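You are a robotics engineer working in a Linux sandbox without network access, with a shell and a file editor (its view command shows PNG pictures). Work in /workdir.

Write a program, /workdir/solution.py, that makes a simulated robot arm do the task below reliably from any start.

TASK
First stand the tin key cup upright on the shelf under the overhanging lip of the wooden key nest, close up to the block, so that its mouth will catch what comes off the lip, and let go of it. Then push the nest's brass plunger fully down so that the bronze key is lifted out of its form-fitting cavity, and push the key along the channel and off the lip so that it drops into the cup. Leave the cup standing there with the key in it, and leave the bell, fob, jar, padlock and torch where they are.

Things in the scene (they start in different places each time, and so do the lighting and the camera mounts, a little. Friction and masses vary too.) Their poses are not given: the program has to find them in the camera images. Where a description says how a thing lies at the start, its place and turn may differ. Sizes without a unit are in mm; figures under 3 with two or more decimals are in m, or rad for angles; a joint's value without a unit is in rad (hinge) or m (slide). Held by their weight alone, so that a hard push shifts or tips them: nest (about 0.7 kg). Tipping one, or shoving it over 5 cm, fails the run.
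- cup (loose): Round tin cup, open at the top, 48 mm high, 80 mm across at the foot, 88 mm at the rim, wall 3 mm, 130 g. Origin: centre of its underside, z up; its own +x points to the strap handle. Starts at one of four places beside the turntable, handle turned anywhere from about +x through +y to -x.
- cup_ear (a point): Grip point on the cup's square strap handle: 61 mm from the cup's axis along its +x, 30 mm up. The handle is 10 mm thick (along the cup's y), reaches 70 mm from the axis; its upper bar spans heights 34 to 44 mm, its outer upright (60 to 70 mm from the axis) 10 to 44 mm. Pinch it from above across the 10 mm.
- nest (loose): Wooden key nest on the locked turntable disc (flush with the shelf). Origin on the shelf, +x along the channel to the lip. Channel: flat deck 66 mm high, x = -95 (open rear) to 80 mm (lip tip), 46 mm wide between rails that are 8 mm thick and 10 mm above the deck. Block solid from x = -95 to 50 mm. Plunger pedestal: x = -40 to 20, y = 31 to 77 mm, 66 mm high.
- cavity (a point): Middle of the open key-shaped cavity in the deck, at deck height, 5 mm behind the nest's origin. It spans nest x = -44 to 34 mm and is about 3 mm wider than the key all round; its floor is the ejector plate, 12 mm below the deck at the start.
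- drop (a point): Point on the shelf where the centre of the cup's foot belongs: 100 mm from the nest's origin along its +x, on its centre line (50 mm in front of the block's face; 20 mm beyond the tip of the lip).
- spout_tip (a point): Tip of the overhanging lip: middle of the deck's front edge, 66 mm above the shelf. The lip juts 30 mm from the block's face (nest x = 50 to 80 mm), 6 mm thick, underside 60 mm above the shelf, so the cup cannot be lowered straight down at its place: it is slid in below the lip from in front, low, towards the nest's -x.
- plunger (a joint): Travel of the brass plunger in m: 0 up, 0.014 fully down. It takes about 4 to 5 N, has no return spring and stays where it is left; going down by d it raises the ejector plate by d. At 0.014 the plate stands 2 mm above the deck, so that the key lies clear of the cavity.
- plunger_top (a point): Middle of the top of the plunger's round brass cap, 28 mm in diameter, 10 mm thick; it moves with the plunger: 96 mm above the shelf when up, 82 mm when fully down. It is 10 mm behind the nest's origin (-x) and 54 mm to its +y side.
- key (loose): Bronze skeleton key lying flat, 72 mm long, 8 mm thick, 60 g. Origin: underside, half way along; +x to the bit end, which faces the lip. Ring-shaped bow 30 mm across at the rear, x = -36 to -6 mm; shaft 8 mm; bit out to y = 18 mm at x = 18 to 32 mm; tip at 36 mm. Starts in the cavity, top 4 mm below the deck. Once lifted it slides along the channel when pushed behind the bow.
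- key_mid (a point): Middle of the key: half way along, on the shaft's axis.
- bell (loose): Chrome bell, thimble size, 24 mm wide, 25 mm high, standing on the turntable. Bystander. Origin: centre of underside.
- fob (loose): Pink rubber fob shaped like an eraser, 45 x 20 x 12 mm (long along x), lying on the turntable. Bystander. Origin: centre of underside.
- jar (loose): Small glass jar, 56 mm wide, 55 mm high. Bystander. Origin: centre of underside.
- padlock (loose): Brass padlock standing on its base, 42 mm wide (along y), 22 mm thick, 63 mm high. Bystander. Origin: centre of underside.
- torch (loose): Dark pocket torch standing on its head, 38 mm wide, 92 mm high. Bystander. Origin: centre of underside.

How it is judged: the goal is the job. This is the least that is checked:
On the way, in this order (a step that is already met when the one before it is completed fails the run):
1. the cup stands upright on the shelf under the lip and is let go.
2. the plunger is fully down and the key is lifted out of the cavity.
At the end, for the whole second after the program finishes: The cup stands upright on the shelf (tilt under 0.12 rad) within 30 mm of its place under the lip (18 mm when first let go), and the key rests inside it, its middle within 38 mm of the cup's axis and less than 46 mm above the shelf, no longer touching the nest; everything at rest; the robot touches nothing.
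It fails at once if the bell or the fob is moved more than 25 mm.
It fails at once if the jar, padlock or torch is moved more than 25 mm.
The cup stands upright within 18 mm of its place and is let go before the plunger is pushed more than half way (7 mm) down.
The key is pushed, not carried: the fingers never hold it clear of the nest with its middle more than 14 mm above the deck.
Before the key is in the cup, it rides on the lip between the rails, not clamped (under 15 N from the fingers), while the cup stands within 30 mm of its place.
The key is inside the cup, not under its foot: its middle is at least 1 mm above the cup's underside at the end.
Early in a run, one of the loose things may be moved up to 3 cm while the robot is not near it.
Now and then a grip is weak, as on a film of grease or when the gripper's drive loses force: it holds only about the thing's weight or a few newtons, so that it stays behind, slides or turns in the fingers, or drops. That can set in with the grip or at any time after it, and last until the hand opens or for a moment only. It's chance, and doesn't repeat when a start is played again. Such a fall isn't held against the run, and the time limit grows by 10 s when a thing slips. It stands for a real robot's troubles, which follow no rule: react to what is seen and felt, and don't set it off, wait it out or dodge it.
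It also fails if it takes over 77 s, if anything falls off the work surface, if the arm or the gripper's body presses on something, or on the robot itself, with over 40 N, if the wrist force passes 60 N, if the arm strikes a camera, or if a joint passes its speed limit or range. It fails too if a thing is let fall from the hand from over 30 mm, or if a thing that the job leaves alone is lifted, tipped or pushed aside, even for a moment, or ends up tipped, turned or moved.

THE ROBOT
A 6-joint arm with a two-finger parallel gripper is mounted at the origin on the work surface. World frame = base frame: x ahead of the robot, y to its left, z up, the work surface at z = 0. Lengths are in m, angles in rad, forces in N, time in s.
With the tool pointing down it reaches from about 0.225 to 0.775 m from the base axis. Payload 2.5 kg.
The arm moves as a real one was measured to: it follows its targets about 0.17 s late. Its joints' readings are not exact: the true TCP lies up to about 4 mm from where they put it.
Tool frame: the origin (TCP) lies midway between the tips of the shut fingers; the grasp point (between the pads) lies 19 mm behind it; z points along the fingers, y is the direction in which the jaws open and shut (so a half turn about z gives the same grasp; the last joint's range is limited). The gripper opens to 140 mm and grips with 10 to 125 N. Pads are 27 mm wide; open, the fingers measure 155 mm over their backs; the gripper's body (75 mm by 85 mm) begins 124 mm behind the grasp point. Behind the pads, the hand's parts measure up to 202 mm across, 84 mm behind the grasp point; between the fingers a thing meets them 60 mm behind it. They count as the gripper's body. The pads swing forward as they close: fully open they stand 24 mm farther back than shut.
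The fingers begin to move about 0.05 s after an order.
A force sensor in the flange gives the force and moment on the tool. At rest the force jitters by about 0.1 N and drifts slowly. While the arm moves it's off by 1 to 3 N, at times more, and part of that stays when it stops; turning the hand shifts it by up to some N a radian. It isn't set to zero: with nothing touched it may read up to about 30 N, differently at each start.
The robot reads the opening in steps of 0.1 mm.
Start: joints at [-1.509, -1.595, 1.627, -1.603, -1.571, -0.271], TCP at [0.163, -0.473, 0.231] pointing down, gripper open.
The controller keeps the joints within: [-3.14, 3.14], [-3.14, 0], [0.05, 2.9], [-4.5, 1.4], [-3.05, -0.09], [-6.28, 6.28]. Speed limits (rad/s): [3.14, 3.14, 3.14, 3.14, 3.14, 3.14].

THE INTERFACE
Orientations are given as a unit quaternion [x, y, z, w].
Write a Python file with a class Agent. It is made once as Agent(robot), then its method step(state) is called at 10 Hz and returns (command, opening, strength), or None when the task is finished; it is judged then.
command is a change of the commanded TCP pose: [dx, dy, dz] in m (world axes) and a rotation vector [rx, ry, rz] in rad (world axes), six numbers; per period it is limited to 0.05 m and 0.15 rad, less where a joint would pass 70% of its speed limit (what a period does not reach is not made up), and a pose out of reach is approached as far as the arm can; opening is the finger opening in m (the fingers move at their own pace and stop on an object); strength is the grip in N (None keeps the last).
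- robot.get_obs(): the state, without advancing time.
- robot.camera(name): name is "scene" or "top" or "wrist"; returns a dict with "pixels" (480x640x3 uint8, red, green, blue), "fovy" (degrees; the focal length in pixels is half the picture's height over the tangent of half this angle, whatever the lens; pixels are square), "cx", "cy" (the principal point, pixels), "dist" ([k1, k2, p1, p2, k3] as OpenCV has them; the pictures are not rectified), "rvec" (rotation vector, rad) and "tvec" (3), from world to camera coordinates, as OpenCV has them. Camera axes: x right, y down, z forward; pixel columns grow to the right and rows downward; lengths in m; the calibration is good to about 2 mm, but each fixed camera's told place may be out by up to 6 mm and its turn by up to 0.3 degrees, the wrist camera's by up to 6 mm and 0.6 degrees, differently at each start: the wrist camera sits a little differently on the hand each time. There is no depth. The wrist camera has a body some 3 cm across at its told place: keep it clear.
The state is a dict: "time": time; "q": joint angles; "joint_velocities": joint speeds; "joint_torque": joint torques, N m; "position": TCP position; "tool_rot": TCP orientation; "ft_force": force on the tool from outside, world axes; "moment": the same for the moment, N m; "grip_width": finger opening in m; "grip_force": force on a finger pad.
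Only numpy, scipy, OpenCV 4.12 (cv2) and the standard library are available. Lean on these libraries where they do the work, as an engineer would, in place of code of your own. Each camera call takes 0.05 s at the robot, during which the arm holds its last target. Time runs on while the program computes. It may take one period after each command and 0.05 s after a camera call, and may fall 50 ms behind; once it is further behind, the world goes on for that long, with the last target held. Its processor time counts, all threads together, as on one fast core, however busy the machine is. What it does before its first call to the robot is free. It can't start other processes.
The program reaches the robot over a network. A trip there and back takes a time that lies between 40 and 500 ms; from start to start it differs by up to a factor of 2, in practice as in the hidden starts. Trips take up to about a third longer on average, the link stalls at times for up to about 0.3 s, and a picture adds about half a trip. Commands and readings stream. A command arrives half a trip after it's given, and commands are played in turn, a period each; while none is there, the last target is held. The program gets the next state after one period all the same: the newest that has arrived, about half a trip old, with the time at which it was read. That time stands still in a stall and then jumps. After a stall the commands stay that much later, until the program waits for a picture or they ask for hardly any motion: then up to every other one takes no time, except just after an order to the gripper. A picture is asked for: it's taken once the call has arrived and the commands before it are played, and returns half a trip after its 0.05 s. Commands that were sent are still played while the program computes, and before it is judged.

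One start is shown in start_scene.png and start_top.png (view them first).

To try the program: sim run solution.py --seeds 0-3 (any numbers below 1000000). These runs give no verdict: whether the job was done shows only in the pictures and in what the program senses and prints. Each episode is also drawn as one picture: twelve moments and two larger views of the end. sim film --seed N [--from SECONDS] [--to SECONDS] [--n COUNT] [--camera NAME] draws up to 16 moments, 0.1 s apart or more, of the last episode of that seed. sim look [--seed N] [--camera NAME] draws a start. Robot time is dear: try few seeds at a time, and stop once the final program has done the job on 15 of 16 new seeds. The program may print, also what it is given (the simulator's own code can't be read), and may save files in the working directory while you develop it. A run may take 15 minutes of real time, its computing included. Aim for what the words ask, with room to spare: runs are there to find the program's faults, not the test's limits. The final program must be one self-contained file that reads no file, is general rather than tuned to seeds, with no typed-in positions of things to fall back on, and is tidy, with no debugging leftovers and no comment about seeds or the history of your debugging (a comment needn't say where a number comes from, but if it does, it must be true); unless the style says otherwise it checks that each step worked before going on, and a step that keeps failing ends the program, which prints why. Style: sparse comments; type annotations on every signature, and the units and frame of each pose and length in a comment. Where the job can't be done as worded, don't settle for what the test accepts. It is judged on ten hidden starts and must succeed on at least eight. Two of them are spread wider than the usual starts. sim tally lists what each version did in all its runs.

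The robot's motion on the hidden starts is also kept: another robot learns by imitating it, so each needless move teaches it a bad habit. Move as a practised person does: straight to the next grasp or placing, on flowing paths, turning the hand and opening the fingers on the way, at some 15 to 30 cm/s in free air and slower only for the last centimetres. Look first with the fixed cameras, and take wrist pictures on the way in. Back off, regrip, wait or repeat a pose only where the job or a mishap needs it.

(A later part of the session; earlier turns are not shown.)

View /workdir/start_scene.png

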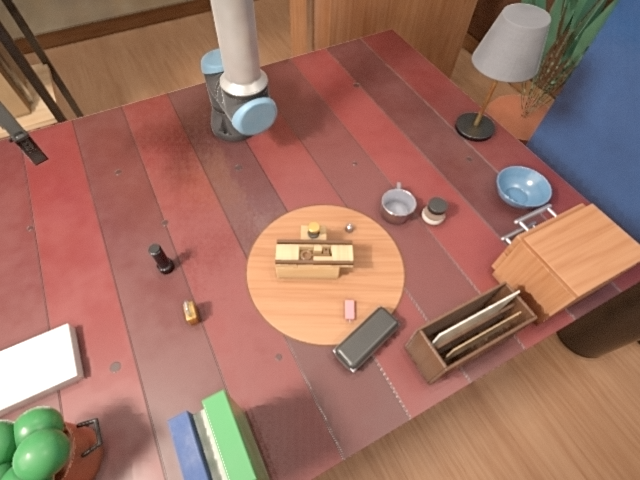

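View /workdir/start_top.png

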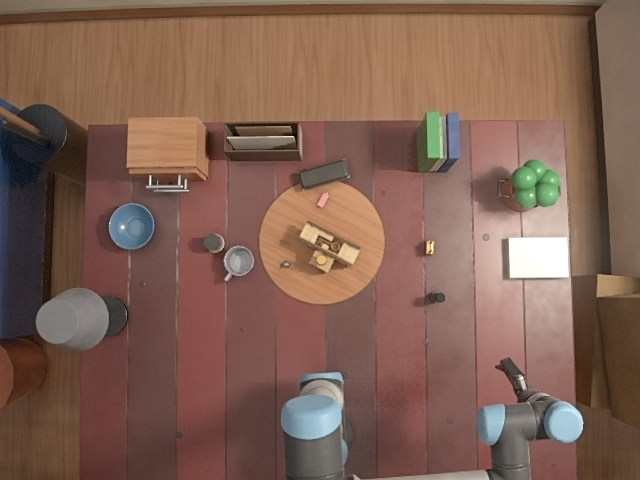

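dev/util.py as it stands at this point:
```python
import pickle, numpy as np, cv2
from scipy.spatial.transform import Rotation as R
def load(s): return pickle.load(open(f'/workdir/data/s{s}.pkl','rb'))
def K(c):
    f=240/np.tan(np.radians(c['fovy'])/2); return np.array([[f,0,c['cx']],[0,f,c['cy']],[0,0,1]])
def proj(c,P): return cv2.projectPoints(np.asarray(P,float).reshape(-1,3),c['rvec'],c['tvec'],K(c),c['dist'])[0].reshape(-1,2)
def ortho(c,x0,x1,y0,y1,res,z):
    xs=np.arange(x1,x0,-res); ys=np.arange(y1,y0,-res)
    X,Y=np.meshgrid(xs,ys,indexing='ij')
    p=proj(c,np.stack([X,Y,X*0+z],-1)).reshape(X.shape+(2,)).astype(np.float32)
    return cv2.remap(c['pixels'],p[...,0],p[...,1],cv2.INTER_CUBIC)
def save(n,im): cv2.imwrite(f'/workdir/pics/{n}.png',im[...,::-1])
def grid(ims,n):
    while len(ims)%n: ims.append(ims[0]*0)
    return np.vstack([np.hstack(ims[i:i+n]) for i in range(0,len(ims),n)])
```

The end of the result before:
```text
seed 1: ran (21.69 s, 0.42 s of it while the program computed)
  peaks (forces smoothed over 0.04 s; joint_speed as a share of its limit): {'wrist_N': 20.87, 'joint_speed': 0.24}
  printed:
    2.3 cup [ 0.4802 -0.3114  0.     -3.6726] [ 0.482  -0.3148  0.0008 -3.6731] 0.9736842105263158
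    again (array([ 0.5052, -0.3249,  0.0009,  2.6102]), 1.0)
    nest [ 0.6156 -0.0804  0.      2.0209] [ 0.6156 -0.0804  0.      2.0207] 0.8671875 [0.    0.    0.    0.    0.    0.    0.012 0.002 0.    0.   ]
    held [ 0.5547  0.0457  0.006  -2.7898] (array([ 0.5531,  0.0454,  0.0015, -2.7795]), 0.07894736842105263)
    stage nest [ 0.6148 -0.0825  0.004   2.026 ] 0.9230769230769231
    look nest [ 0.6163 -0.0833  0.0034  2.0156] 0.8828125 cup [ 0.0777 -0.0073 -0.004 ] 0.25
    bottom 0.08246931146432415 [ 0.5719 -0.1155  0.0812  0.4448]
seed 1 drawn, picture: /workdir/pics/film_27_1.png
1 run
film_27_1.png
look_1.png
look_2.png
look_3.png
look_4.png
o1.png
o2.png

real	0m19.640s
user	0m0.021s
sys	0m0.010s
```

View /workdir/pics/film_27_1.png

```bash
cd /workdir/dev; cat > v.py <<'E'
from util import *
import sys
L=pickle.load(open(f'../data/log{sys.argv[1]}.pkl','rb'))
ims=[]
for n,i,c in L['pics'][3:]:
    im=c['pixels'].copy(); cv2.putText(im,f"{n} {L['states'][i-1]['time']:.1f}",(5,20),0,.7,(0,255,0),2); ims.append(im)
save('o1',grid(ims,3))
E
cat > t.py <<'E'
from util import *
import sys
np.set_printoptions(precision=1,suppress=True,linewidth=220,floatmode='fixed')
L=pickle.load(open(f'../data/log{sys.argv[1]}.pkl','rb'))
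a,b=(float(x) for x in sys.argv[2:4])
f0=L['states'][0]['ft_force'];m0=L['states'][0]['moment']
pics={i-1:n for n,i,c in L['pics']}
for i,(s,t) in enumerate(zip(L['states'],L['targets'])):
    if a<=s['time']<=b:
        Rt=R.from_quat(s['tool_rot']); m=Rt.as_matrix()
        print(f"{s['time']:.2f}",t[:3]*1e3,f'{t[3]*57.3:.0f}',s['position']*1e3,f"{np.degrees(np.arctan2(m[1,0],m[0,0])):.0f}",'F',s['ft_force']-f0,'M',Rt.inv().apply(s['moment'])*100,f"w {s['grip_width']*1e3:.1f} {s['grip_force']:.0f}",pics.get(i,''))
E
python3 v.py 1; python3 t.py 1 0 30
```

View /workdir/pics/o1.png

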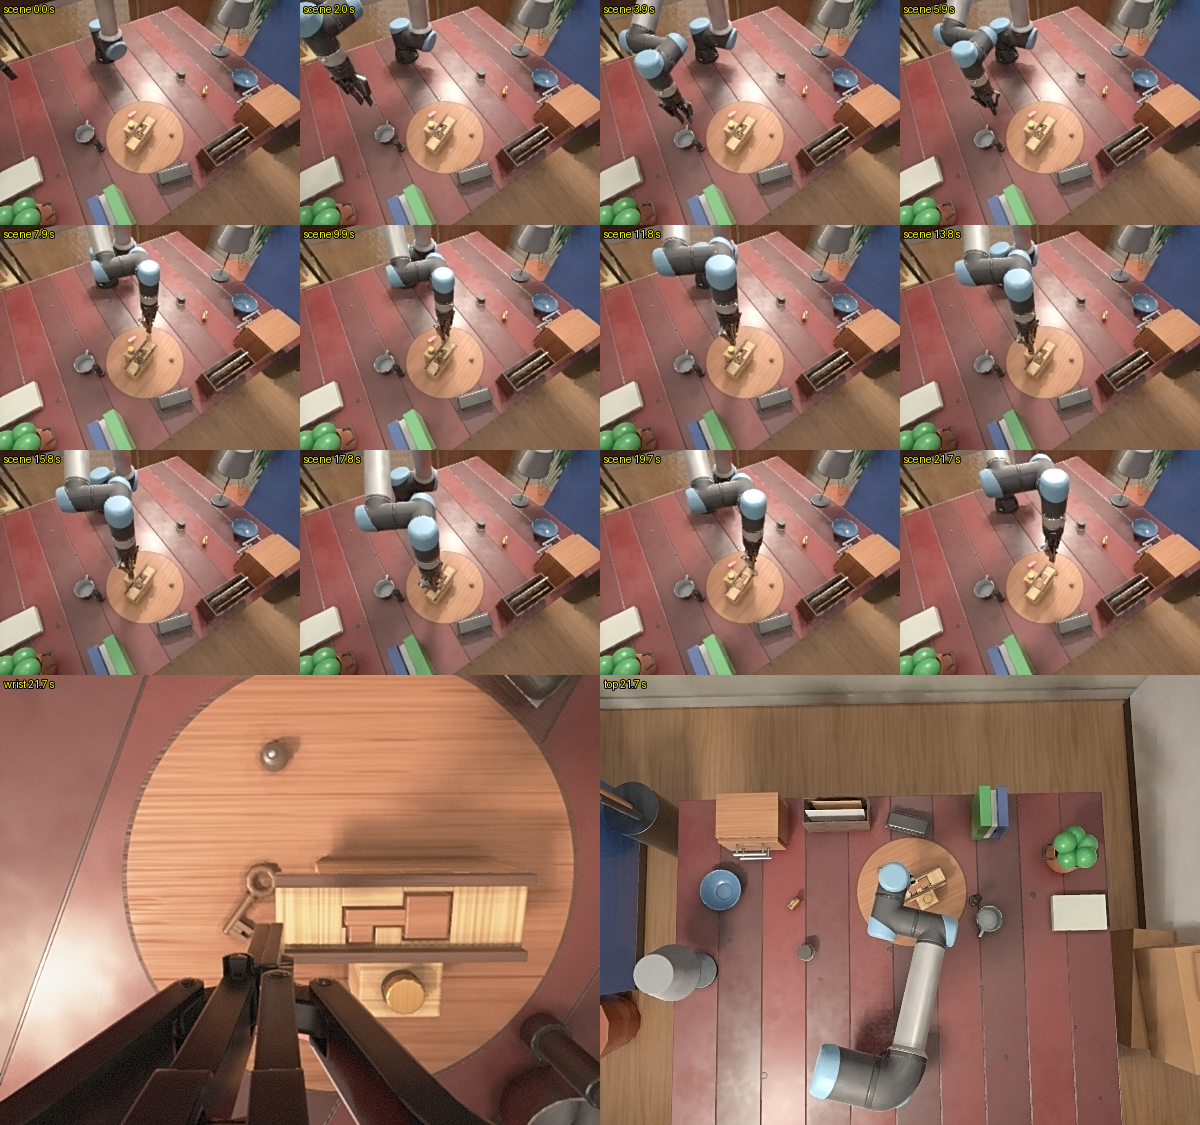

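```text
0.00 [ 166.6 -470.2  229.9] -70 [ 163.4 -472.6  231.2] -71 F [0.0 0.0 0.0] M [ 0.2 -2.4 -1.2] w 140.0 0 wrist
0.70 [ 173.8 -464.9  227.0] -69 [ 163.4 -472.6  231.2] -71 F [-0.1  0.3  0.0] M [-0.7 -0.7 -1.6] w 140.0 0 
0.80 [ 186.8 -455.3  222.0] -67 [ 164.3 -471.9  230.8] -71 F [-0.5 -0.1 -0.3] M [-2.4  0.3 -0.7] w 117.7 0 
0.90 [ 205.1 -441.9  215.2] -65 [ 167.6 -469.4  229.4] -70 F [-0.6  0.3  0.2] M [-7.4  1.9 -1.9] w 92.6 0 
1.00 [ 226.3 -426.2  207.7] -61 [ 174.9 -464.2  226.6] -69 F [-0.9 -0.7  1.4] M [-11.8   2.4   1.2] w 67.7 0 
1.10 [ 247.7 -410.5  200.4] -58 [ 187.2 -455.4  222.0] -67 F [-1.4 -0.5 -0.1] M [-10.6   0.7  -0.1] w 42.7 0 
1.20 [ 269.2 -394.7  193.3] -55 [ 204.3 -443.1  215.7] -65 F [-0.4  0.1 -0.1] M [-6.2  2.3  0.2] w 34.0 0 
1.30 [ 290.7 -378.9  186.4] -51 [ 224.2 -428.7  208.7] -62 F [-0.4  0.3  1.9] M [-3.6  0.2 -0.4] w 34.0 0 
1.40 [ 312.1 -363.1  179.6] -48 [ 245.1 -413.4  201.6] -58 F [ 1.1  0.5 -0.2] M [-1.3 -1.0  0.2] w 34.0 0 
1.47 [ 333.6 -347.3  172.8] -45 [ 259.3 -403.0  196.9] -56 F [ 1.2  1.5 -0.9] M [-0.6 -1.7 -0.5] w 34.0 0 
1.60 [ 355.1 -331.5  165.7] -41 [ 287.8 -382.0  187.6] -52 F [-0.1  2.1 -1.2] M [ 1.5 -1.1 -1.0] w 34.0 0 
1.70 [ 376.4 -315.9  158.2] -38 [ 309.3 -366.3  180.7] -48 F [-0.1  0.4 -0.4] M [-0.1 -2.0  0.1] w 34.0 0 
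1.80 [ 396.2 -301.3  150.1] -35 [ 330.7 -350.5  173.8] -45 F [-0.1  2.2  1.1] M [ 0.8 -2.1 -0.6] w 34.0 0 
1.90 [ 411.3 -290.1  142.3] -33 [ 352.1 -334.8  166.7] -42 F [2.0 1.6 1.0] M [ 1.0 -1.6  1.3] w 34.0 0 
1.99 [ 421.2 -282.9  134.7] -31 [ 371.3 -320.6  159.9] -39 F [0.9 2.1 0.3] M [1.9 0.2 2.5] w 34.0 0 
2.10 [ 425.4 -279.8  127.9] -30 [ 392.0 -305.2  151.4] -36 F [1.7 2.5 0.2] M [ 8.2  0.5 -0.7] w 34.0 0 
2.20 [ 425.8 -279.5  125.0] -30 [ 407.2 -293.8  143.7] -33 F [ 2.8  2.8 -0.9] M [10.8  3.5  2.8] w 34.0 0 
2.30 [ 425.8 -279.5  125.0] -30 [ 417.5 -286.0  136.1] -32 F [2.6 3.3 0.1] M [9.8 1.8 0.8] w 34.0 0 wrist
2.54 [ 425.8 -279.5  125.0] -30 [ 425.2 -279.9  126.0] -31 F [ 1.0  2.9 -0.2] M [ 3.3 -1.7  2.7] w 34.0 0 
2.64 [ 425.8 -279.5  125.0] -30 [ 425.6 -279.6  125.3] -30 F [1.3 2.9 0.3] M [ 1.6 -1.9  1.6] w 34.0 0 
2.74 [ 425.8 -279.5  125.0] -30 [ 425.8 -279.5  125.1] -30 F [ 1.0  2.2 -0.3] M [ 0.8 -3.4  1.6] w 34.0 0 
2.84 [ 425.8 -279.5  125.0] -30 [ 425.8 -279.5  125.0] -30 F [0.9 2.9 0.0] M [-0.1 -4.0  0.9] w 34.0 0 
2.94 [ 426.0 -279.8  121.6] -30 [ 425.8 -279.5  125.0] -30 F [0.6 2.7 0.0] M [ 0.0 -2.6  2.4] w 34.0 0 wrist
3.18 [ 426.5 -280.7  111.4] -30 [ 425.8 -279.5  125.0] -30 F [0.9 3.1 0.1] M [ 0.8 -3.4  1.6] w 34.0 0 
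3.28 [ 427.1 -281.7   94.3] -30 [ 425.9 -279.7  124.0] -30 F [1.2 3.0 0.4] M [ 1.9 -4.3  1.1] w 34.0 0 
3.38 [ 427.5 -282.5   72.6] -30 [ 426.2 -280.1  120.0] -30 F [1.0 2.8 0.7] M [-0.6 -1.2  1.7] w 34.0 0 
3.48 [ 427.7 -282.8   53.8] -30 [ 426.8 -281.0  110.0] -30 F [2.3 3.0 0.8] M [ 1.0 -2.4 -0.4] w 34.0 0 
3.58 [ 427.7 -282.8   38.4] -30 [ 427.4 -281.9   94.5] -30 F [ 1.0  2.5 -0.4] M [ 1.2 -0.9 -0.7] w 34.0 0 
3.68 [ 427.7 -282.9   26.4] -30 [ 427.7 -282.6   75.7] -30 F [ 1.4  2.6 -1.1] M [ 2.1 -1.3  0.0] w 34.0 0 
3.78 [ 427.7 -282.9   17.9] -30 [ 427.8 -282.9   57.5] -30 F [1.8 3.1 0.2] M [-0.1 -0.3 -0.2] w 34.0 0 
3.88 [ 427.7 -282.9   12.7] -30 [ 427.8 -282.9   42.0] -30 F [1.6 2.2 0.3] M [ 0.1 -0.0  1.5] w 34.0 0 
3.98 [ 427.7 -282.9   11.0] -30 [ 427.8 -282.9   29.6] -30 F [ 0.9  2.9 -0.2] M [ 1.0 -1.9  2.8] w 34.0 0 
4.08 [ 427.7 -282.9   11.0] -30 [ 427.7 -282.8   20.6] -30 F [ 1.6  2.9 -0.4] M [ 0.8 -3.7 -0.8] w 34.0 0 
4.18 [ 427.7 -282.9   11.0] -30 [ 427.7 -282.8   15.0] -30 F [1.6 2.2 0.0] M [-0.2 -1.2  1.1] w 34.0 0 
4.28 [ 427.7 -282.9   11.0] -30 [ 427.7 -282.8   12.3] -30 F [ 1.2  2.7 -0.2] M [ 0.3 -2.4  2.8] w 13.8 0 scene
4.69 [ 427.7 -282.9   11.0] -30 [ 427.7 -282.9   11.0] -30 F [ 0.8  2.3 -0.0] M [ 0.4 -3.6  1.6] w 0.0 0 
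4.79 [ 427.7 -282.9   11.0] -30 [ 427.7 -282.9   11.0] -30 F [0.9 2.6 0.2] M [ 0.4 -4.8  0.6] w 0.0 0 
4.89 [ 427.7 -282.9   11.0] -30 [ 427.7 -282.9   11.0] -30 F [1.0 2.9 0.0] M [ 0.0 -2.7  1.1] w 0.0 0 
4.99 [ 427.7 -282.9   11.0] -30 [ 427.7 -282.9   11.0] -30 F [ 0.8  2.2 -0.0] M [-0.8 -2.8  1.2] w 0.0 0 
5.09 [ 427.3 -282.2   14.2] -30 [ 427.7 -282.9   11.0] -30 F [0.8 2.4 0.2] M [ 0.3 -2.3  2.1] w 0.0 0 wrist
5.33 [ 422.7 -275.9   20.2] -30 [ 427.7 -282.9   11.0] -30 F [ 0.8  2.8 -0.3] M [ 0.4 -1.4  1.4] w 0.0 0 
5.43 [ 413.4 -262.7   24.2] -28 [ 427.6 -282.6   11.8] -30 F [ 1.5  1.8 -0.3] M [-0.9  1.1  3.1] w 0.0 0 
5.53 [ 400.5 -243.9   26.4] -26 [ 426.1 -280.7   14.8] -30 F [2.7 2.0 0.0] M [-2.9  7.2  1.2] w 0.0 0 
5.63 [ 386.9 -223.6   27.2] -23 [ 421.6 -274.3   19.3] -29 F [2.8 1.9 0.1] M [-3.5  9.7  2.8] w 0.0 0 
5.73 [ 373.7 -203.1   27.4] -21 [ 413.2 -262.2   23.2] -28 F [1.8 2.8 0.6] M [-4.4  8.3  1.4] w 0.0 0 
5.83 [ 361.0 -182.3   27.5] -19 [ 401.7 -245.3   25.8] -26 F [2.3 2.3 0.4] M [-4.5  2.6 -1.6] w 0.0 0 
5.93 [ 349.3 -160.9   27.8] -16 [ 389.0 -226.1   27.2] -24 F [ 2.0  2.4 -0.3] M [ 0.3 -0.3  1.9] w 0.0 0 
6.03 [ 338.9 -138.8   28.0] -14 [ 376.0 -205.9   27.8] -21 F [1.8 1.5 1.6] M [-0.4 -2.2  1.6] w 0.0 0 
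6.13 [ 330.6 -115.9   28.2] -11 [ 363.5 -185.1   28.1] -19 F [ 2.3  3.5 -0.4] M [ 0.2 -4.0  2.1] w 0.0 0 
6.22 [324.8 -92.2  28.4] -8 [ 352.8 -165.4   28.4] -17 F [1.6 4.2 0.3] M [-0.1 -4.4  0.5] w 0.0 0 
6.33 [322.3 -67.9  28.5] -5 [ 341.7 -141.5   28.6] -14 F [ 1.0  3.1 -1.0] M [-1.9 -6.9  0.3] w 0.0 0 
6.43 [323.7 -43.6  28.6] -2 [ 333.4 -118.7   28.7] -11 F [2.4 4.4 0.3] M [-0.3 -9.0  0.5] w 0.0 0 
6.53 [329.8 -20.0  28.5] 0 [327.7 -95.2  28.7] -9 F [ 1.4  3.9 -0.3] M [-1.1 -8.5  2.8] w 0.0 0 
6.63 [341.7   1.2  28.4] 4 [325.2 -71.3  28.7] -6 F [1.8 3.5 0.2] M [  0.7 -10.7   2.3] w 0.0 0 
6.73 [359.7  17.3  28.6] 7 [326.4 -47.5  28.7] -3 F [0.4 2.3 0.8] M [  1.2 -10.7   2.5] w 0.0 0 
6.83 [382.2  26.7  29.0] 9 [332.1 -24.7  28.7] 0 F [ 0.1  4.8 -1.9] M [  5.3 -12.5   1.8] w 0.0 0 
6.93 [406.2  30.3  29.6] 12 [343.1  -4.5  28.8] 3 F [-0.7  5.1  0.0] M [  8.7 -11.8   2.7] w 0.0 0 
7.03 [430.6  30.6  30.2] 14 [359.5  11.2  29.3] 6 F [ 0.7  5.2 -0.6] M [ 12.6 -11.3   2.0] w 0.0 0 
7.13 [454.7  29.1  29.8] 17 [380.1  21.6  29.9] 9 F [-0.2  6.6  1.2] M [11.4 -6.8  2.5] w 0.0 0 
7.23 [474.5  27.0  28.2] 18 [403.0  27.1  30.5] 12 F [ 0.7  4.8 -0.9] M [ 8.3 -3.1  0.1] w 0.0 0 
7.33 [488.3  25.1  24.8] 20 [426.8  28.8  30.7] 14 F [0.3 5.2 0.5] M [ 6.2 -1.0  0.5] w 0.0 0 
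7.43 [494.9  24.1  19.8] 20 [449.8  28.4  30.2] 16 F [1.2 5.8 0.3] M [ 2.3  1.4 -0.8] w 0.0 0 
7.53 [495.6  24.0  17.0] 20 [469.3  27.0  28.3] 18 F [ 1.0  5.2 -0.6] M [-0.3  4.5 -0.1] w 0.0 0 
7.63 [495.6  24.0  17.0] 20 [483.3  25.5  24.9] 19 F [1.7 5.2 0.2] M [-4.0  8.3  0.8] w 0.0 0 wrist
7.87 [495.6  24.0  17.0] 20 [494.5  24.1  17.9] 20 F [0.7 5.4 0.2] M [-0.5 -1.6  0.6] w 0.0 0 
7.97 [495.6  24.0  17.0] 20 [495.2  24.0  17.2] 20 F [1.3 5.0 0.4] M [ 0.5 -2.2  0.3] w 0.0 0 
8.07 [495.6  24.0  17.0] 20 [495.5  24.0  17.1] 20 F [0.9 5.4 0.5] M [ 2.0 -0.9  0.6] w 0.0 0 
8.17 [495.6  24.0  17.0] 20 [495.6  24.0  17.0] 20 F [0.9 5.3 0.6] M [ 0.6 -1.7  1.9] w 0.0 0 
8.27 [496.9  21.3  17.0] 20 [495.6  24.0  17.0] 20 F [0.8 5.2 0.2] M [ 2.1 -2.5  2.2] w 0.0 0 
8.37 [500.0  14.9  17.0] 20 [495.6  24.0  17.0] 20 F [0.6 5.2 1.0] M [ 2.1 -2.8  2.0] w 0.0 0 
8.47 [503.1   8.4  17.0] 20 [495.9  23.3  17.0] 20 F [0.7 5.5 0.4] M [ 6.6 -2.4  0.3] w 0.0 0 
8.57 [506.3   1.9  16.8] 20 [497.3  20.4  17.0] 20 F [0.2 6.0 0.0] M [ 6.5 -3.0  0.4] w 0.0 0 
8.67 [508.8  -3.3  16.4] 20 [499.8  15.3  17.0] 20 F [-0.0  6.1 -0.0] M [ 3.6 -4.6  1.3] w 0.0 0 
8.77 [510.5  -6.9  15.1] 20 [502.8   9.2  17.0] 20 F [ 1.4  6.1 -0.0] M [ 2.2 -4.0 -0.5] w 0.0 0 
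8.87 [510.8  -7.6  12.8] 20 [505.7   3.2  16.8] 20 F [-0.0  5.5  0.6] M [ 1.8 -1.5  0.1] w 0.0 0 
8.97 [510.8  -7.6  12.0] 20 [508.2  -1.9  16.2] 20 F [ 0.5  5.5 -0.3] M [-1.2 -4.4 -1.2] w 0.0 0 
9.07 [510.8  -7.6  12.0] 20 [509.8  -5.3  15.0] 20 F [1.0 5.6 0.1] M [-2.1 -2.1  0.1] w 0.0 0 
9.17 [510.8  -7.6  12.0] 20 [510.5  -6.8  13.4] 20 F [0.7 4.8 0.3] M [-0.3 -2.1  0.6] w 0.0 0 
9.27 [510.8  -7.6  12.0] 20 [510.7  -7.3  12.5] 20 F [1.1 5.9 0.3] M [ 0.5 -2.5 -0.7] w 0.0 0 
9.37 [510.8  -7.6  12.0] 20 [510.8  -7.5  12.1] 20 F [1.0 5.7 0.6] M [ 1.2 -3.4  0.6] w 0.0 0 
9.47 [510.8  -7.6  12.0] 20 [510.8  -7.5  12.0] 20 F [0.9 5.9 0.5] M [ 3.5 -3.7  0.5] w 0.0 0 
9.57 [510.8  -7.6  12.0] 20 [510.8  -7.6  12.0] 20 F [0.9 5.5 0.5] M [ 1.6 -2.2 -0.9] w 0.0 0 
9.67 [510.8  -7.6  12.0] 20 [510.8  -7.6  12.0] 20 F [0.7 6.0 0.4] M [ 1.7 -3.2  0.4] w 0.0 0 
9.77 [510.8  -7.6  12.0] 20 [510.8  -7.6  12.0] 20 F [1.0 5.8 0.7] M [ 0.4 -3.2 -0.6] w 0.0 0 
9.87 [510.8  -7.6  12.0] 20 [510.8  -7.6  12.0] 20 F [0.7 5.6 0.4] M [ 1.5 -2.4 -1.7] w 20.2 0 
9.97 [510.8  -7.6  15.2] 20 [510.8  -7.6  12.0] 20 F [0.6 5.8 0.5] M [ 2.8 -2.2 -2.0] w 27.9 0 
10.07 [510.8  -7.6  24.4] 20 [510.8  -7.6  12.0] 20 F [0.7 6.1 0.2] M [ 1.7 -2.8 -0.2] w 28.1 0 
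10.17 [511.0  -7.8  39.8] 20 [510.7  -7.5  12.8] 20 F [0.9 5.8 0.8] M [ 0.6 -2.6  0.7] w 28.1 0 
10.27 [511.8  -8.7  61.4] 20 [510.7  -7.5  16.5] 20 F [ 1.4  5.0 -0.6] M [ 2.2 -3.7  1.3] w 28.1 0 
10.37 [514.8 -12.4  87.0] 21 [510.7  -7.6  25.3] 20 F [ 1.2  5.2 -0.8] M [ 1.7 -3.8 -0.4] w 28.1 0 
10.47 [521.2 -20.1 108.4] 21 [511.2  -8.0  39.8] 20 F [ 1.2  5.7 -1.2] M [ 2.2 -3.0  1.6] w 28.1 0 
10.57 [530.9 -31.7 122.9] 22 [512.7  -9.5  59.9] 20 F [ 0.6  5.9 -2.0] M [ 6.6 -7.5  0.7] w 28.1 0 
10.67 [544.0 -47.5 131.7] 23 [516.2 -13.4  82.6] 21 F [-0.2  6.2 -0.1] M [ 9.8 -7.6  0.0] w 28.1 0 
10.77 [555.7 -61.5 134.8] 24 [522.4 -20.6 103.0] 21 F [-0.6  6.6 -0.2] M [10.9 -8.7  0.8] w 28.1 0 
10.87 [564.1 -71.6 135.3] 25 [531.6 -31.6 118.3] 22 F [-0.9  6.4  0.6] M [ 9.0 -5.5  0.3] w 28.1 0 
10.97 [569.2 -77.7 135.1] 26 [542.8 -45.2 128.1] 23 F [0.7 6.6 1.9] M [ 2.8 -2.8 -0.9] w 28.1 0 
11.07 [570.9 -79.8 135.0] 26 [553.4 -58.2 132.8] 24 F [-0.1  5.7  0.8] M [-3.9 -1.6 -0.0] w 28.1 0 
11.17 [571.0 -82.8 134.2] 26 [561.7 -68.5 134.5] 25 F [1.1 5.1 0.7] M [-5.6 -1.2  1.9] w 28.1 0 wrist
11.41 [571.2 -91.5 131.3] 26 [570.1 -78.8 134.9] 26 F [ 1.1  6.0 -0.4] M [-1.4 -1.7 -0.9] w 28.1 0 
11.51 [ 571.6 -104.8  124.2] 26 [570.7 -80.3 134.8] 26 F [ 1.2  5.8 -0.1] M [ 4.9 -0.1  0.3] w 7.7 0 
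11.61 [ 571.8 -113.3  114.2] 26 [571.0 -84.1 133.7] 26 F [-0.0  6.8  0.0] M [ 7.5 -0.1  0.3] w 0.0 0 
11.71 [ 571.9 -115.4  106.6] 25 [571.4 -92.2 130.5] 26 F [0.6 5.7 0.1] M [ 6.2 -0.5  1.2] w 0.0 0 
11.81 [ 571.9 -115.5  104.0] 25 [ 571.7 -102.3  124.0] 26 F [0.4 5.7 0.3] M [-1.8 -4.0  0.4] w 0.0 0 
11.91 [ 571.9 -115.5  104.0] 25 [ 571.8 -110.0  115.8] 26 F [0.7 5.9 0.7] M [-4.8 -6.7  0.4] w 0.0 0 
12.01 [ 571.9 -115.5  104.0] 25 [ 571.8 -113.6  109.1] 25 F [ 1.5  4.7 -0.1] M [-3.2 -4.0  0.9] w 0.0 0 
12.11 [ 571.9 -115.5  104.0] 25 [ 571.8 -114.9  105.7] 25 F [ 0.6  5.3 -0.1] M [ 0.8 -3.7  0.2] w 0.0 0 
12.21 [ 571.9 -115.5  104.0] 25 [ 571.8 -115.3  104.5] 25 F [0.7 6.1 0.5] M [ 1.1 -4.1 -1.0] w 0.0 0 
12.31 [ 571.9 -115.5  104.0] 25 [ 571.9 -115.5  104.1] 25 F [0.7 6.1 0.5] M [ 0.9 -1.5  0.8] w 0.0 0 
12.41 [ 571.9 -115.5  104.0] 25 [ 571.9 -115.5  104.0] 25 F [0.4 5.7 0.8] M [ 1.8 -2.7  1.0] w 0.0 0 
12.50 [ 571.9 -115.5  102.5] 25 [ 571.9 -115.5  104.0] 25 F [0.8 6.0 0.5] M [ 0.2 -2.3 -0.3] w 0.0 0 
12.61 [ 571.9 -115.5  101.0] 25 [ 571.9 -115.5  104.0] 25 F [0.6 6.0 0.9] M [-0.8 -1.9 -0.6] w 0.0 0 
12.71 [ 571.9 -115.5   99.5] 25 [ 571.9 -115.6  103.6] 25 F [0.7 5.6 1.5] M [ 0.3 -3.1 -0.2] w 0.0 0 
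12.81 [ 571.9 -115.5   98.0] 25 [ 571.9 -115.5  102.6] 25 F [0.2 6.1 0.6] M [ 1.4 -3.0  0.3] w 0.0 0 
12.91 [ 571.9 -115.5   96.5] 25 [ 571.9 -115.5  101.2] 25 F [1.0 5.8 0.2] M [ 1.6 -2.4 -0.2] w 0.0 0 
13.01 [ 571.9 -115.5   95.0] 25 [ 571.9 -115.5   99.7] 25 F [0.6 4.9 0.8] M [ 1.7 -2.3  2.2] w 0.0 0 
13.11 [ 571.9 -115.5   93.5] 25 [ 571.9 -115.5   98.2] 25 F [0.6 6.0 0.8] M [ 2.3 -4.2  0.5] w 0.0 0 
13.21 [ 571.9 -115.5   92.0] 25 [ 571.9 -115.5   96.7] 25 F [-0.2  5.6  3.1] M [ 8.8 -4.1  0.1] w 0.0 1 
13.31 [ 571.9 -115.5   90.5] 25 [ 572.0 -115.6   95.5] 25 F [-0.6  6.6  5.0] M [ 45.0 -40.3  -0.3] w 0.0 2 
13.41 [ 571.9 -115.5   89.0] 25 [ 571.9 -115.6   94.0] 25 F [-1.0  5.9  4.7] M [ 44.3 -40.3   1.0] w 0.0 2 
13.51 [ 571.9 -115.5   88.7] 25 [ 572.0 -115.6   92.5] 25 F [-0.9  6.8  5.7] M [ 44.5 -39.7  -0.7] w 0.0 2 
13.61 [ 571.9 -115.5   88.4] 25 [ 572.0 -115.6   91.0] 25 F [-0.5  6.3  4.6] M [ 45.0 -40.1   0.3] w 0.0 2 
13.71 [ 571.9 -115.5   88.1] 25 [ 571.9 -115.6   89.8] 25 F [-0.7  6.5  4.3] M [ 42.0 -35.5  -1.1] w 0.0 2 
13.81 [ 571.9 -115.5   87.8] 25 [ 571.9 -115.6   89.2] 25 F [-0.4  6.5  4.0] M [ 42.8 -38.4  -1.5] w 0.0 2 
13.91 [ 571.9 -115.5   87.5] 25 [ 571.9 -115.6   88.8] 25 F [-0.5  6.5  4.0] M [ 43.0 -38.9  -0.6] w 0.0 2 
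14.01 [ 571.9 -115.5   87.2] 25 [ 571.9 -115.6   88.4] 25 F [-0.6  6.7  4.0] M [ 44.0 -39.8  -1.0] w 0.0 2 
14.11 [ 571.9 -115.5   86.9] 25 [ 572.0 -115.6   88.1] 25 F [-0.7  6.5  4.4] M [ 44.1 -38.8   0.1] w 0.0 2 
14.21 [ 571.9 -115.5   86.6] 25 [ 572.0 -115.6   87.8] 25 F [-0.7  6.8  4.5] M [ 43.3 -38.4  -0.4] w 0.0 2 
14.31 [ 571.9 -115.5   86.3] 25 [ 571.9 -115.6   87.5] 25 F [-0.6  6.9  4.5] M [ 43.7 -37.5  -0.8] w 0.0 2 
14.41 [ 571.9 -115.5   86.0] 25 [ 572.0 -115.6   87.2] 25 F [-1.2  6.8  4.0] M [ 41.9 -39.5  -0.1] w 0.0 2 
14.51 [ 571.9 -115.5   85.7] 25 [ 572.0 -115.6   86.9] 25 F [-0.9  7.1  4.1] M [ 44.5 -38.5   0.1] w 0.0 2 
14.60 [ 571.9 -115.5   85.4] 25 [ 572.0 -115.6   86.7] 25 F [-0.8  6.8  4.1] M [ 43.3 -39.0  -1.3] w 0.0 2 
14.71 [ 571.9 -115.5   85.1] 25 [ 572.0 -115.6   86.3] 25 F [-0.8  6.8  4.2] M [ 44.2 -39.9   1.0] w 0.0 2 
14.81 [ 571.9 -115.5   84.8] 25 [ 572.0 -115.6   86.0] 25 F [-0.7  6.5  4.0] M [ 43.9 -39.3  -0.5] w 0.0 2 
14.91 [ 571.9 -115.5   84.5] 25 [ 572.0 -115.6   85.7] 25 F [-1.2  6.8  4.5] M [ 43.8 -37.6  -1.2] w 0.0 2 
15.01 [ 571.9 -115.5   84.2] 25 [ 572.0 -115.6   85.4] 25 F [-1.0  6.3  4.4] M [ 42.0 -39.4  -1.6] w 0.0 2 
15.11 [ 571.9 -115.5   83.9] 25 [ 572.0 -115.6   85.1] 25 F [-1.0  6.1  4.3] M [ 42.3 -38.8  -0.2] w 0.0 2 
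15.21 [ 571.9 -115.5   83.6] 25 [ 572.0 -115.6   84.8] 25 F [-1.2  6.1  4.3] M [ 42.3 -38.7  -0.4] w 0.0 2 
15.31 [ 571.9 -115.5   83.3] 25 [ 572.0 -115.6   84.5] 25 F [-1.0  6.5  4.1] M [ 42.0 -39.5   0.5] w 0.0 2 
15.41 [ 571.9 -115.5   83.0] 25 [ 572.0 -115.6   84.2] 25 F [-0.9  6.2  4.2] M [ 42.6 -39.8   1.0] w 0.0 2 
15.51 [ 571.9 -115.5   82.7] 25 [ 572.0 -115.6   83.9] 25 F [-0.9  6.5  4.4] M [ 42.4 -39.2   1.5] w 0.0 2 
15.61 [ 571.9 -115.5   82.4] 25 [ 572.0 -115.6   83.6] 25 F [-0.9  6.3  4.2] M [ 41.4 -37.6   0.0] w 0.0 2 
15.71 [ 571.9 -115.5   82.1] 25 [ 572.0 -115.6   83.3] 25 F [-1.5  6.3  4.0] M [ 43.6 -39.6   0.7] w 0.0 2 
15.81 [ 571.9 -115.5   81.8] 25 [ 572.0 -115.6   83.0] 25 F [-1.0  6.7  4.2] M [ 43.5 -38.3   0.7] w 0.0 2 
15.91 [ 571.9 -115.5   81.5] 25 [ 572.0 -115.6   82.7] 25 F [-1.5  6.9  4.0] M [ 43.8 -40.0  -0.1] w 0.0 2 
16.01 [ 571.9 -115.5   81.2] 25 [ 572.0 -115.6   82.6] 25 F [-3.5  6.8  9.2] M [ 93.8 -88.0   0.4] w 0.0 5 
16.11 [ 571.9 -115.5   81.2] 25 [ 572.0 -115.6   82.6] 25 F [-5.1  6.9 13.1] M [ 133.3 -127.5    1.0] w 0.0 6 
16.21 [ 571.9 -115.5   81.2] 25 [ 572.1 -115.6   82.5] 25 F [-6.5  7.7 16.5] M [ 172.3 -167.7    1.7] w 0.0 8 
16.31 [ 571.9 -115.5   81.2] 25 [ 572.1 -115.6   82.5] 25 F [-7.5  8.3 18.7] M [ 195.4 -191.9    0.9] w 0.0 9 
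16.41 [ 571.9 -115.5   81.2] 25 [ 572.1 -115.6   82.5] 25 F [-7.9  8.3 19.6] M [ 201.9 -198.1    3.6] w 0.0 9 
16.51 [ 571.9 -115.5   81.2] 25 [ 572.1 -115.6   82.5] 25 F [-7.7  8.2 19.4] M [ 203.7 -199.5    0.7] w 0.0 10 
16.61 [ 571.9 -115.5   81.2] 25 [ 572.1 -115.6   82.5] 25 F [-7.9  8.5 19.4] M [ 204.1 -199.5    1.7] w 0.0 10 
16.71 [ 572.1 -115.6   84.4] 25 [ 572.1 -115.7   82.5] 25 F [-7.6  8.6 19.0] M [ 204.3 -200.6    3.8] w 0.0 10 
16.81 [ 575.7 -116.7   93.1] 25 [ 572.1 -115.7   82.5] 25 F [-7.8  8.8 19.4] M [ 204.4 -198.5    1.6] w 0.0 10 
16.91 [ 587.6 -120.4  101.5] 25 [ 572.0 -115.6   82.8] 25 F [-1.5  5.9  0.7] M [ 31.7 -37.2  -1.3] w 0.0 1 
17.01 [ 605.1 -125.9  105.0] 25 [ 572.9 -115.8   85.7] 25 F [-0.1  5.5 -0.6] M [ 6.0 -8.9  0.6] w 0.0 0 
17.11 [ 620.6 -130.7  104.4] 25 [ 577.8 -117.3   92.5] 25 F [-0.5  6.3 -0.4] M [  8.6 -13.8   0.5] w 0.0 0 
17.21 [ 633.0 -134.6  100.8] 25 [ 588.7 -120.8   99.4] 25 F [-0.8  7.0 -0.5] M [ 7.4 -9.3 -1.2] w 0.0 0 
17.31 [ 640.1 -136.8   92.7] 25 [ 603.3 -125.4  103.2] 25 F [ 1.1  5.7 -1.0] M [ 2.1 -4.5 -0.2] w 0.0 0 
17.41 [ 641.9 -137.4   83.3] 25 [ 617.7 -129.9  103.4] 25 F [-0.1  5.2 -0.0] M [-0.4  2.1  0.4] w 0.0 0 
17.51 [ 642.1 -137.4   76.5] 25 [ 629.5 -133.6   99.9] 25 F [ 1.0  5.2 -0.4] M [-5.1  1.5  1.7] w 0.0 0 
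17.61 [ 642.1 -137.4   72.4] 25 [ 636.9 -135.9   93.0] 25 F [0.0 5.9 0.6] M [-4.4  3.8  1.0] w 0.0 0 
17.71 [ 642.1 -137.4   71.0] 25 [ 640.3 -136.9   85.0] 25 F [ 1.0  6.7 -0.4] M [-0.5  0.9 -0.1] w 0.0 0 
17.81 [ 640.7 -134.4   71.0] 25 [ 641.5 -137.2   78.3] 25 F [0.6 5.9 0.8] M [-1.5 -0.2 -0.2] w 0.0 0 wrist
18.04 [ 636.8 -126.3   71.0] 25 [ 642.0 -137.4   71.6] 25 F [0.2 5.8 0.1] M [ 1.4 -2.2 -1.2] w 0.0 0 
18.14 [ 632.7 -117.6   71.0] 25 [ 641.7 -136.5   71.1] 25 F [1.0 4.8 0.2] M [-2.6 -3.7  1.1] w 0.0 0 
18.24 [ 628.5 -108.8   71.0] 25 [ 640.0 -133.2   71.0] 25 F [1.4 4.9 0.8] M [-7.2 -3.5  0.7] w 0.0 0 
18.34 [ 624.3 -100.0   71.0] 25 [ 637.0 -126.7   70.9] 25 F [1.7 5.1 0.8] M [-10.8  -1.0   0.3] w -0.0 0 
18.44 [620.1 -91.3  71.0] 25 [ 633.2 -118.6   71.0] 25 F [0.3 5.4 0.5] M [-3.5 -3.9  2.3] w -0.0 0 
18.54 [615.9 -82.5  71.0] 25 [ 629.2 -110.0   71.0] 25 F [0.5 5.2 0.4] M [-3.1 -4.0  0.2] w -0.0 0 
18.64 [611.8 -73.7  71.0] 25 [ 625.0 -101.3   71.0] 25 F [1.5 4.8 0.7] M [-2.5 -3.3  0.8] w -0.0 0 
18.74 [607.6 -64.9  71.0] 25 [620.9 -92.6  71.0] 25 F [0.7 4.7 0.0] M [-2.6 -4.3  1.7] w -0.0 0 
18.84 [603.4 -56.2  71.0] 25 [616.7 -83.8  71.0] 25 F [0.6 5.4 0.5] M [-4.7 -3.5  2.6] w -0.0 0 
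18.94 [599.2 -47.4  71.0] 25 [612.5 -75.0  71.0] 25 F [ 1.0  4.3 -0.2] M [-2.0 -2.9  1.5] w -0.0 0 
19.04 [595.0 -38.6  71.0] 25 [608.3 -66.3  71.0] 25 F [ 0.8  4.6 -0.6] M [-1.9 -3.6  2.1] w -0.0 0 
19.14 [590.9 -29.9  71.0] 25 [604.2 -57.5  71.0] 25 F [0.9 4.4 0.2] M [-3.9 -3.0  2.2] w -0.0 0 
19.24 [586.7 -21.1  71.0] 25 [600.0 -48.7  71.0] 25 F [1.6 5.2 0.5] M [-3.4 -2.5  1.5] w -0.0 0 
19.34 [583.1 -13.6  71.0] 25 [595.8 -40.0  71.0] 25 F [ 1.0  5.5 -0.3] M [-5.4 -3.3  0.7] w -0.0 0 
19.43 [581.9 -11.1  71.0] 25 [592.0 -31.9  71.0] 25 F [0.8 5.0 0.3] M [-5.7 -3.1  0.3] w -0.0 0 
19.54 [581.9 -11.1  73.6] 25 [587.6 -22.7  71.0] 25 F [ 0.4  4.5 -0.4] M [ 3.7 -4.1  1.3] w -0.0 0 
19.64 [581.9 -11.1  81.4] 25 [584.4 -16.1  71.0] 25 F [-0.2  5.2  0.4] M [ 7.8 -3.5  1.1] w -0.0 0 
19.74 [581.9 -11.1  94.5] 25 [582.7 -12.7  71.7] 25 F [ 0.1  4.9 -0.4] M [ 7.9 -4.5  1.1] w -0.0 0 
19.84 [581.9 -11.1 109.9] 25 [582.0 -11.5  74.8] 25 F [ 0.7  4.8 -1.0] M [ 3.5 -5.2  1.8] w -0.0 0 
19.94 [581.9 -11.1 121.1] 25 [581.9 -11.2  82.2] 25 F [ 0.8  5.6 -0.9] M [ 2.4 -3.2  1.9] w -0.0 0 
20.04 [581.9 -11.1 127.8] 25 [581.9 -11.1  93.8] 25 F [-0.3  5.9 -0.7] M [ 1.5 -4.0  0.6] w -0.0 0 
20.14 [581.9 -11.1 130.0] 25 [582.1 -11.1 106.9] 25 F [0.2 6.2 0.2] M [ 1.7 -3.0 -2.2] w -0.0 0 
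20.24 [581.9 -11.1 130.0] 25 [582.2 -11.1 117.8] 25 F [ 0.4  5.8 -0.4] M [ 1.9 -4.1  0.6] w -0.0 0 wrist
```

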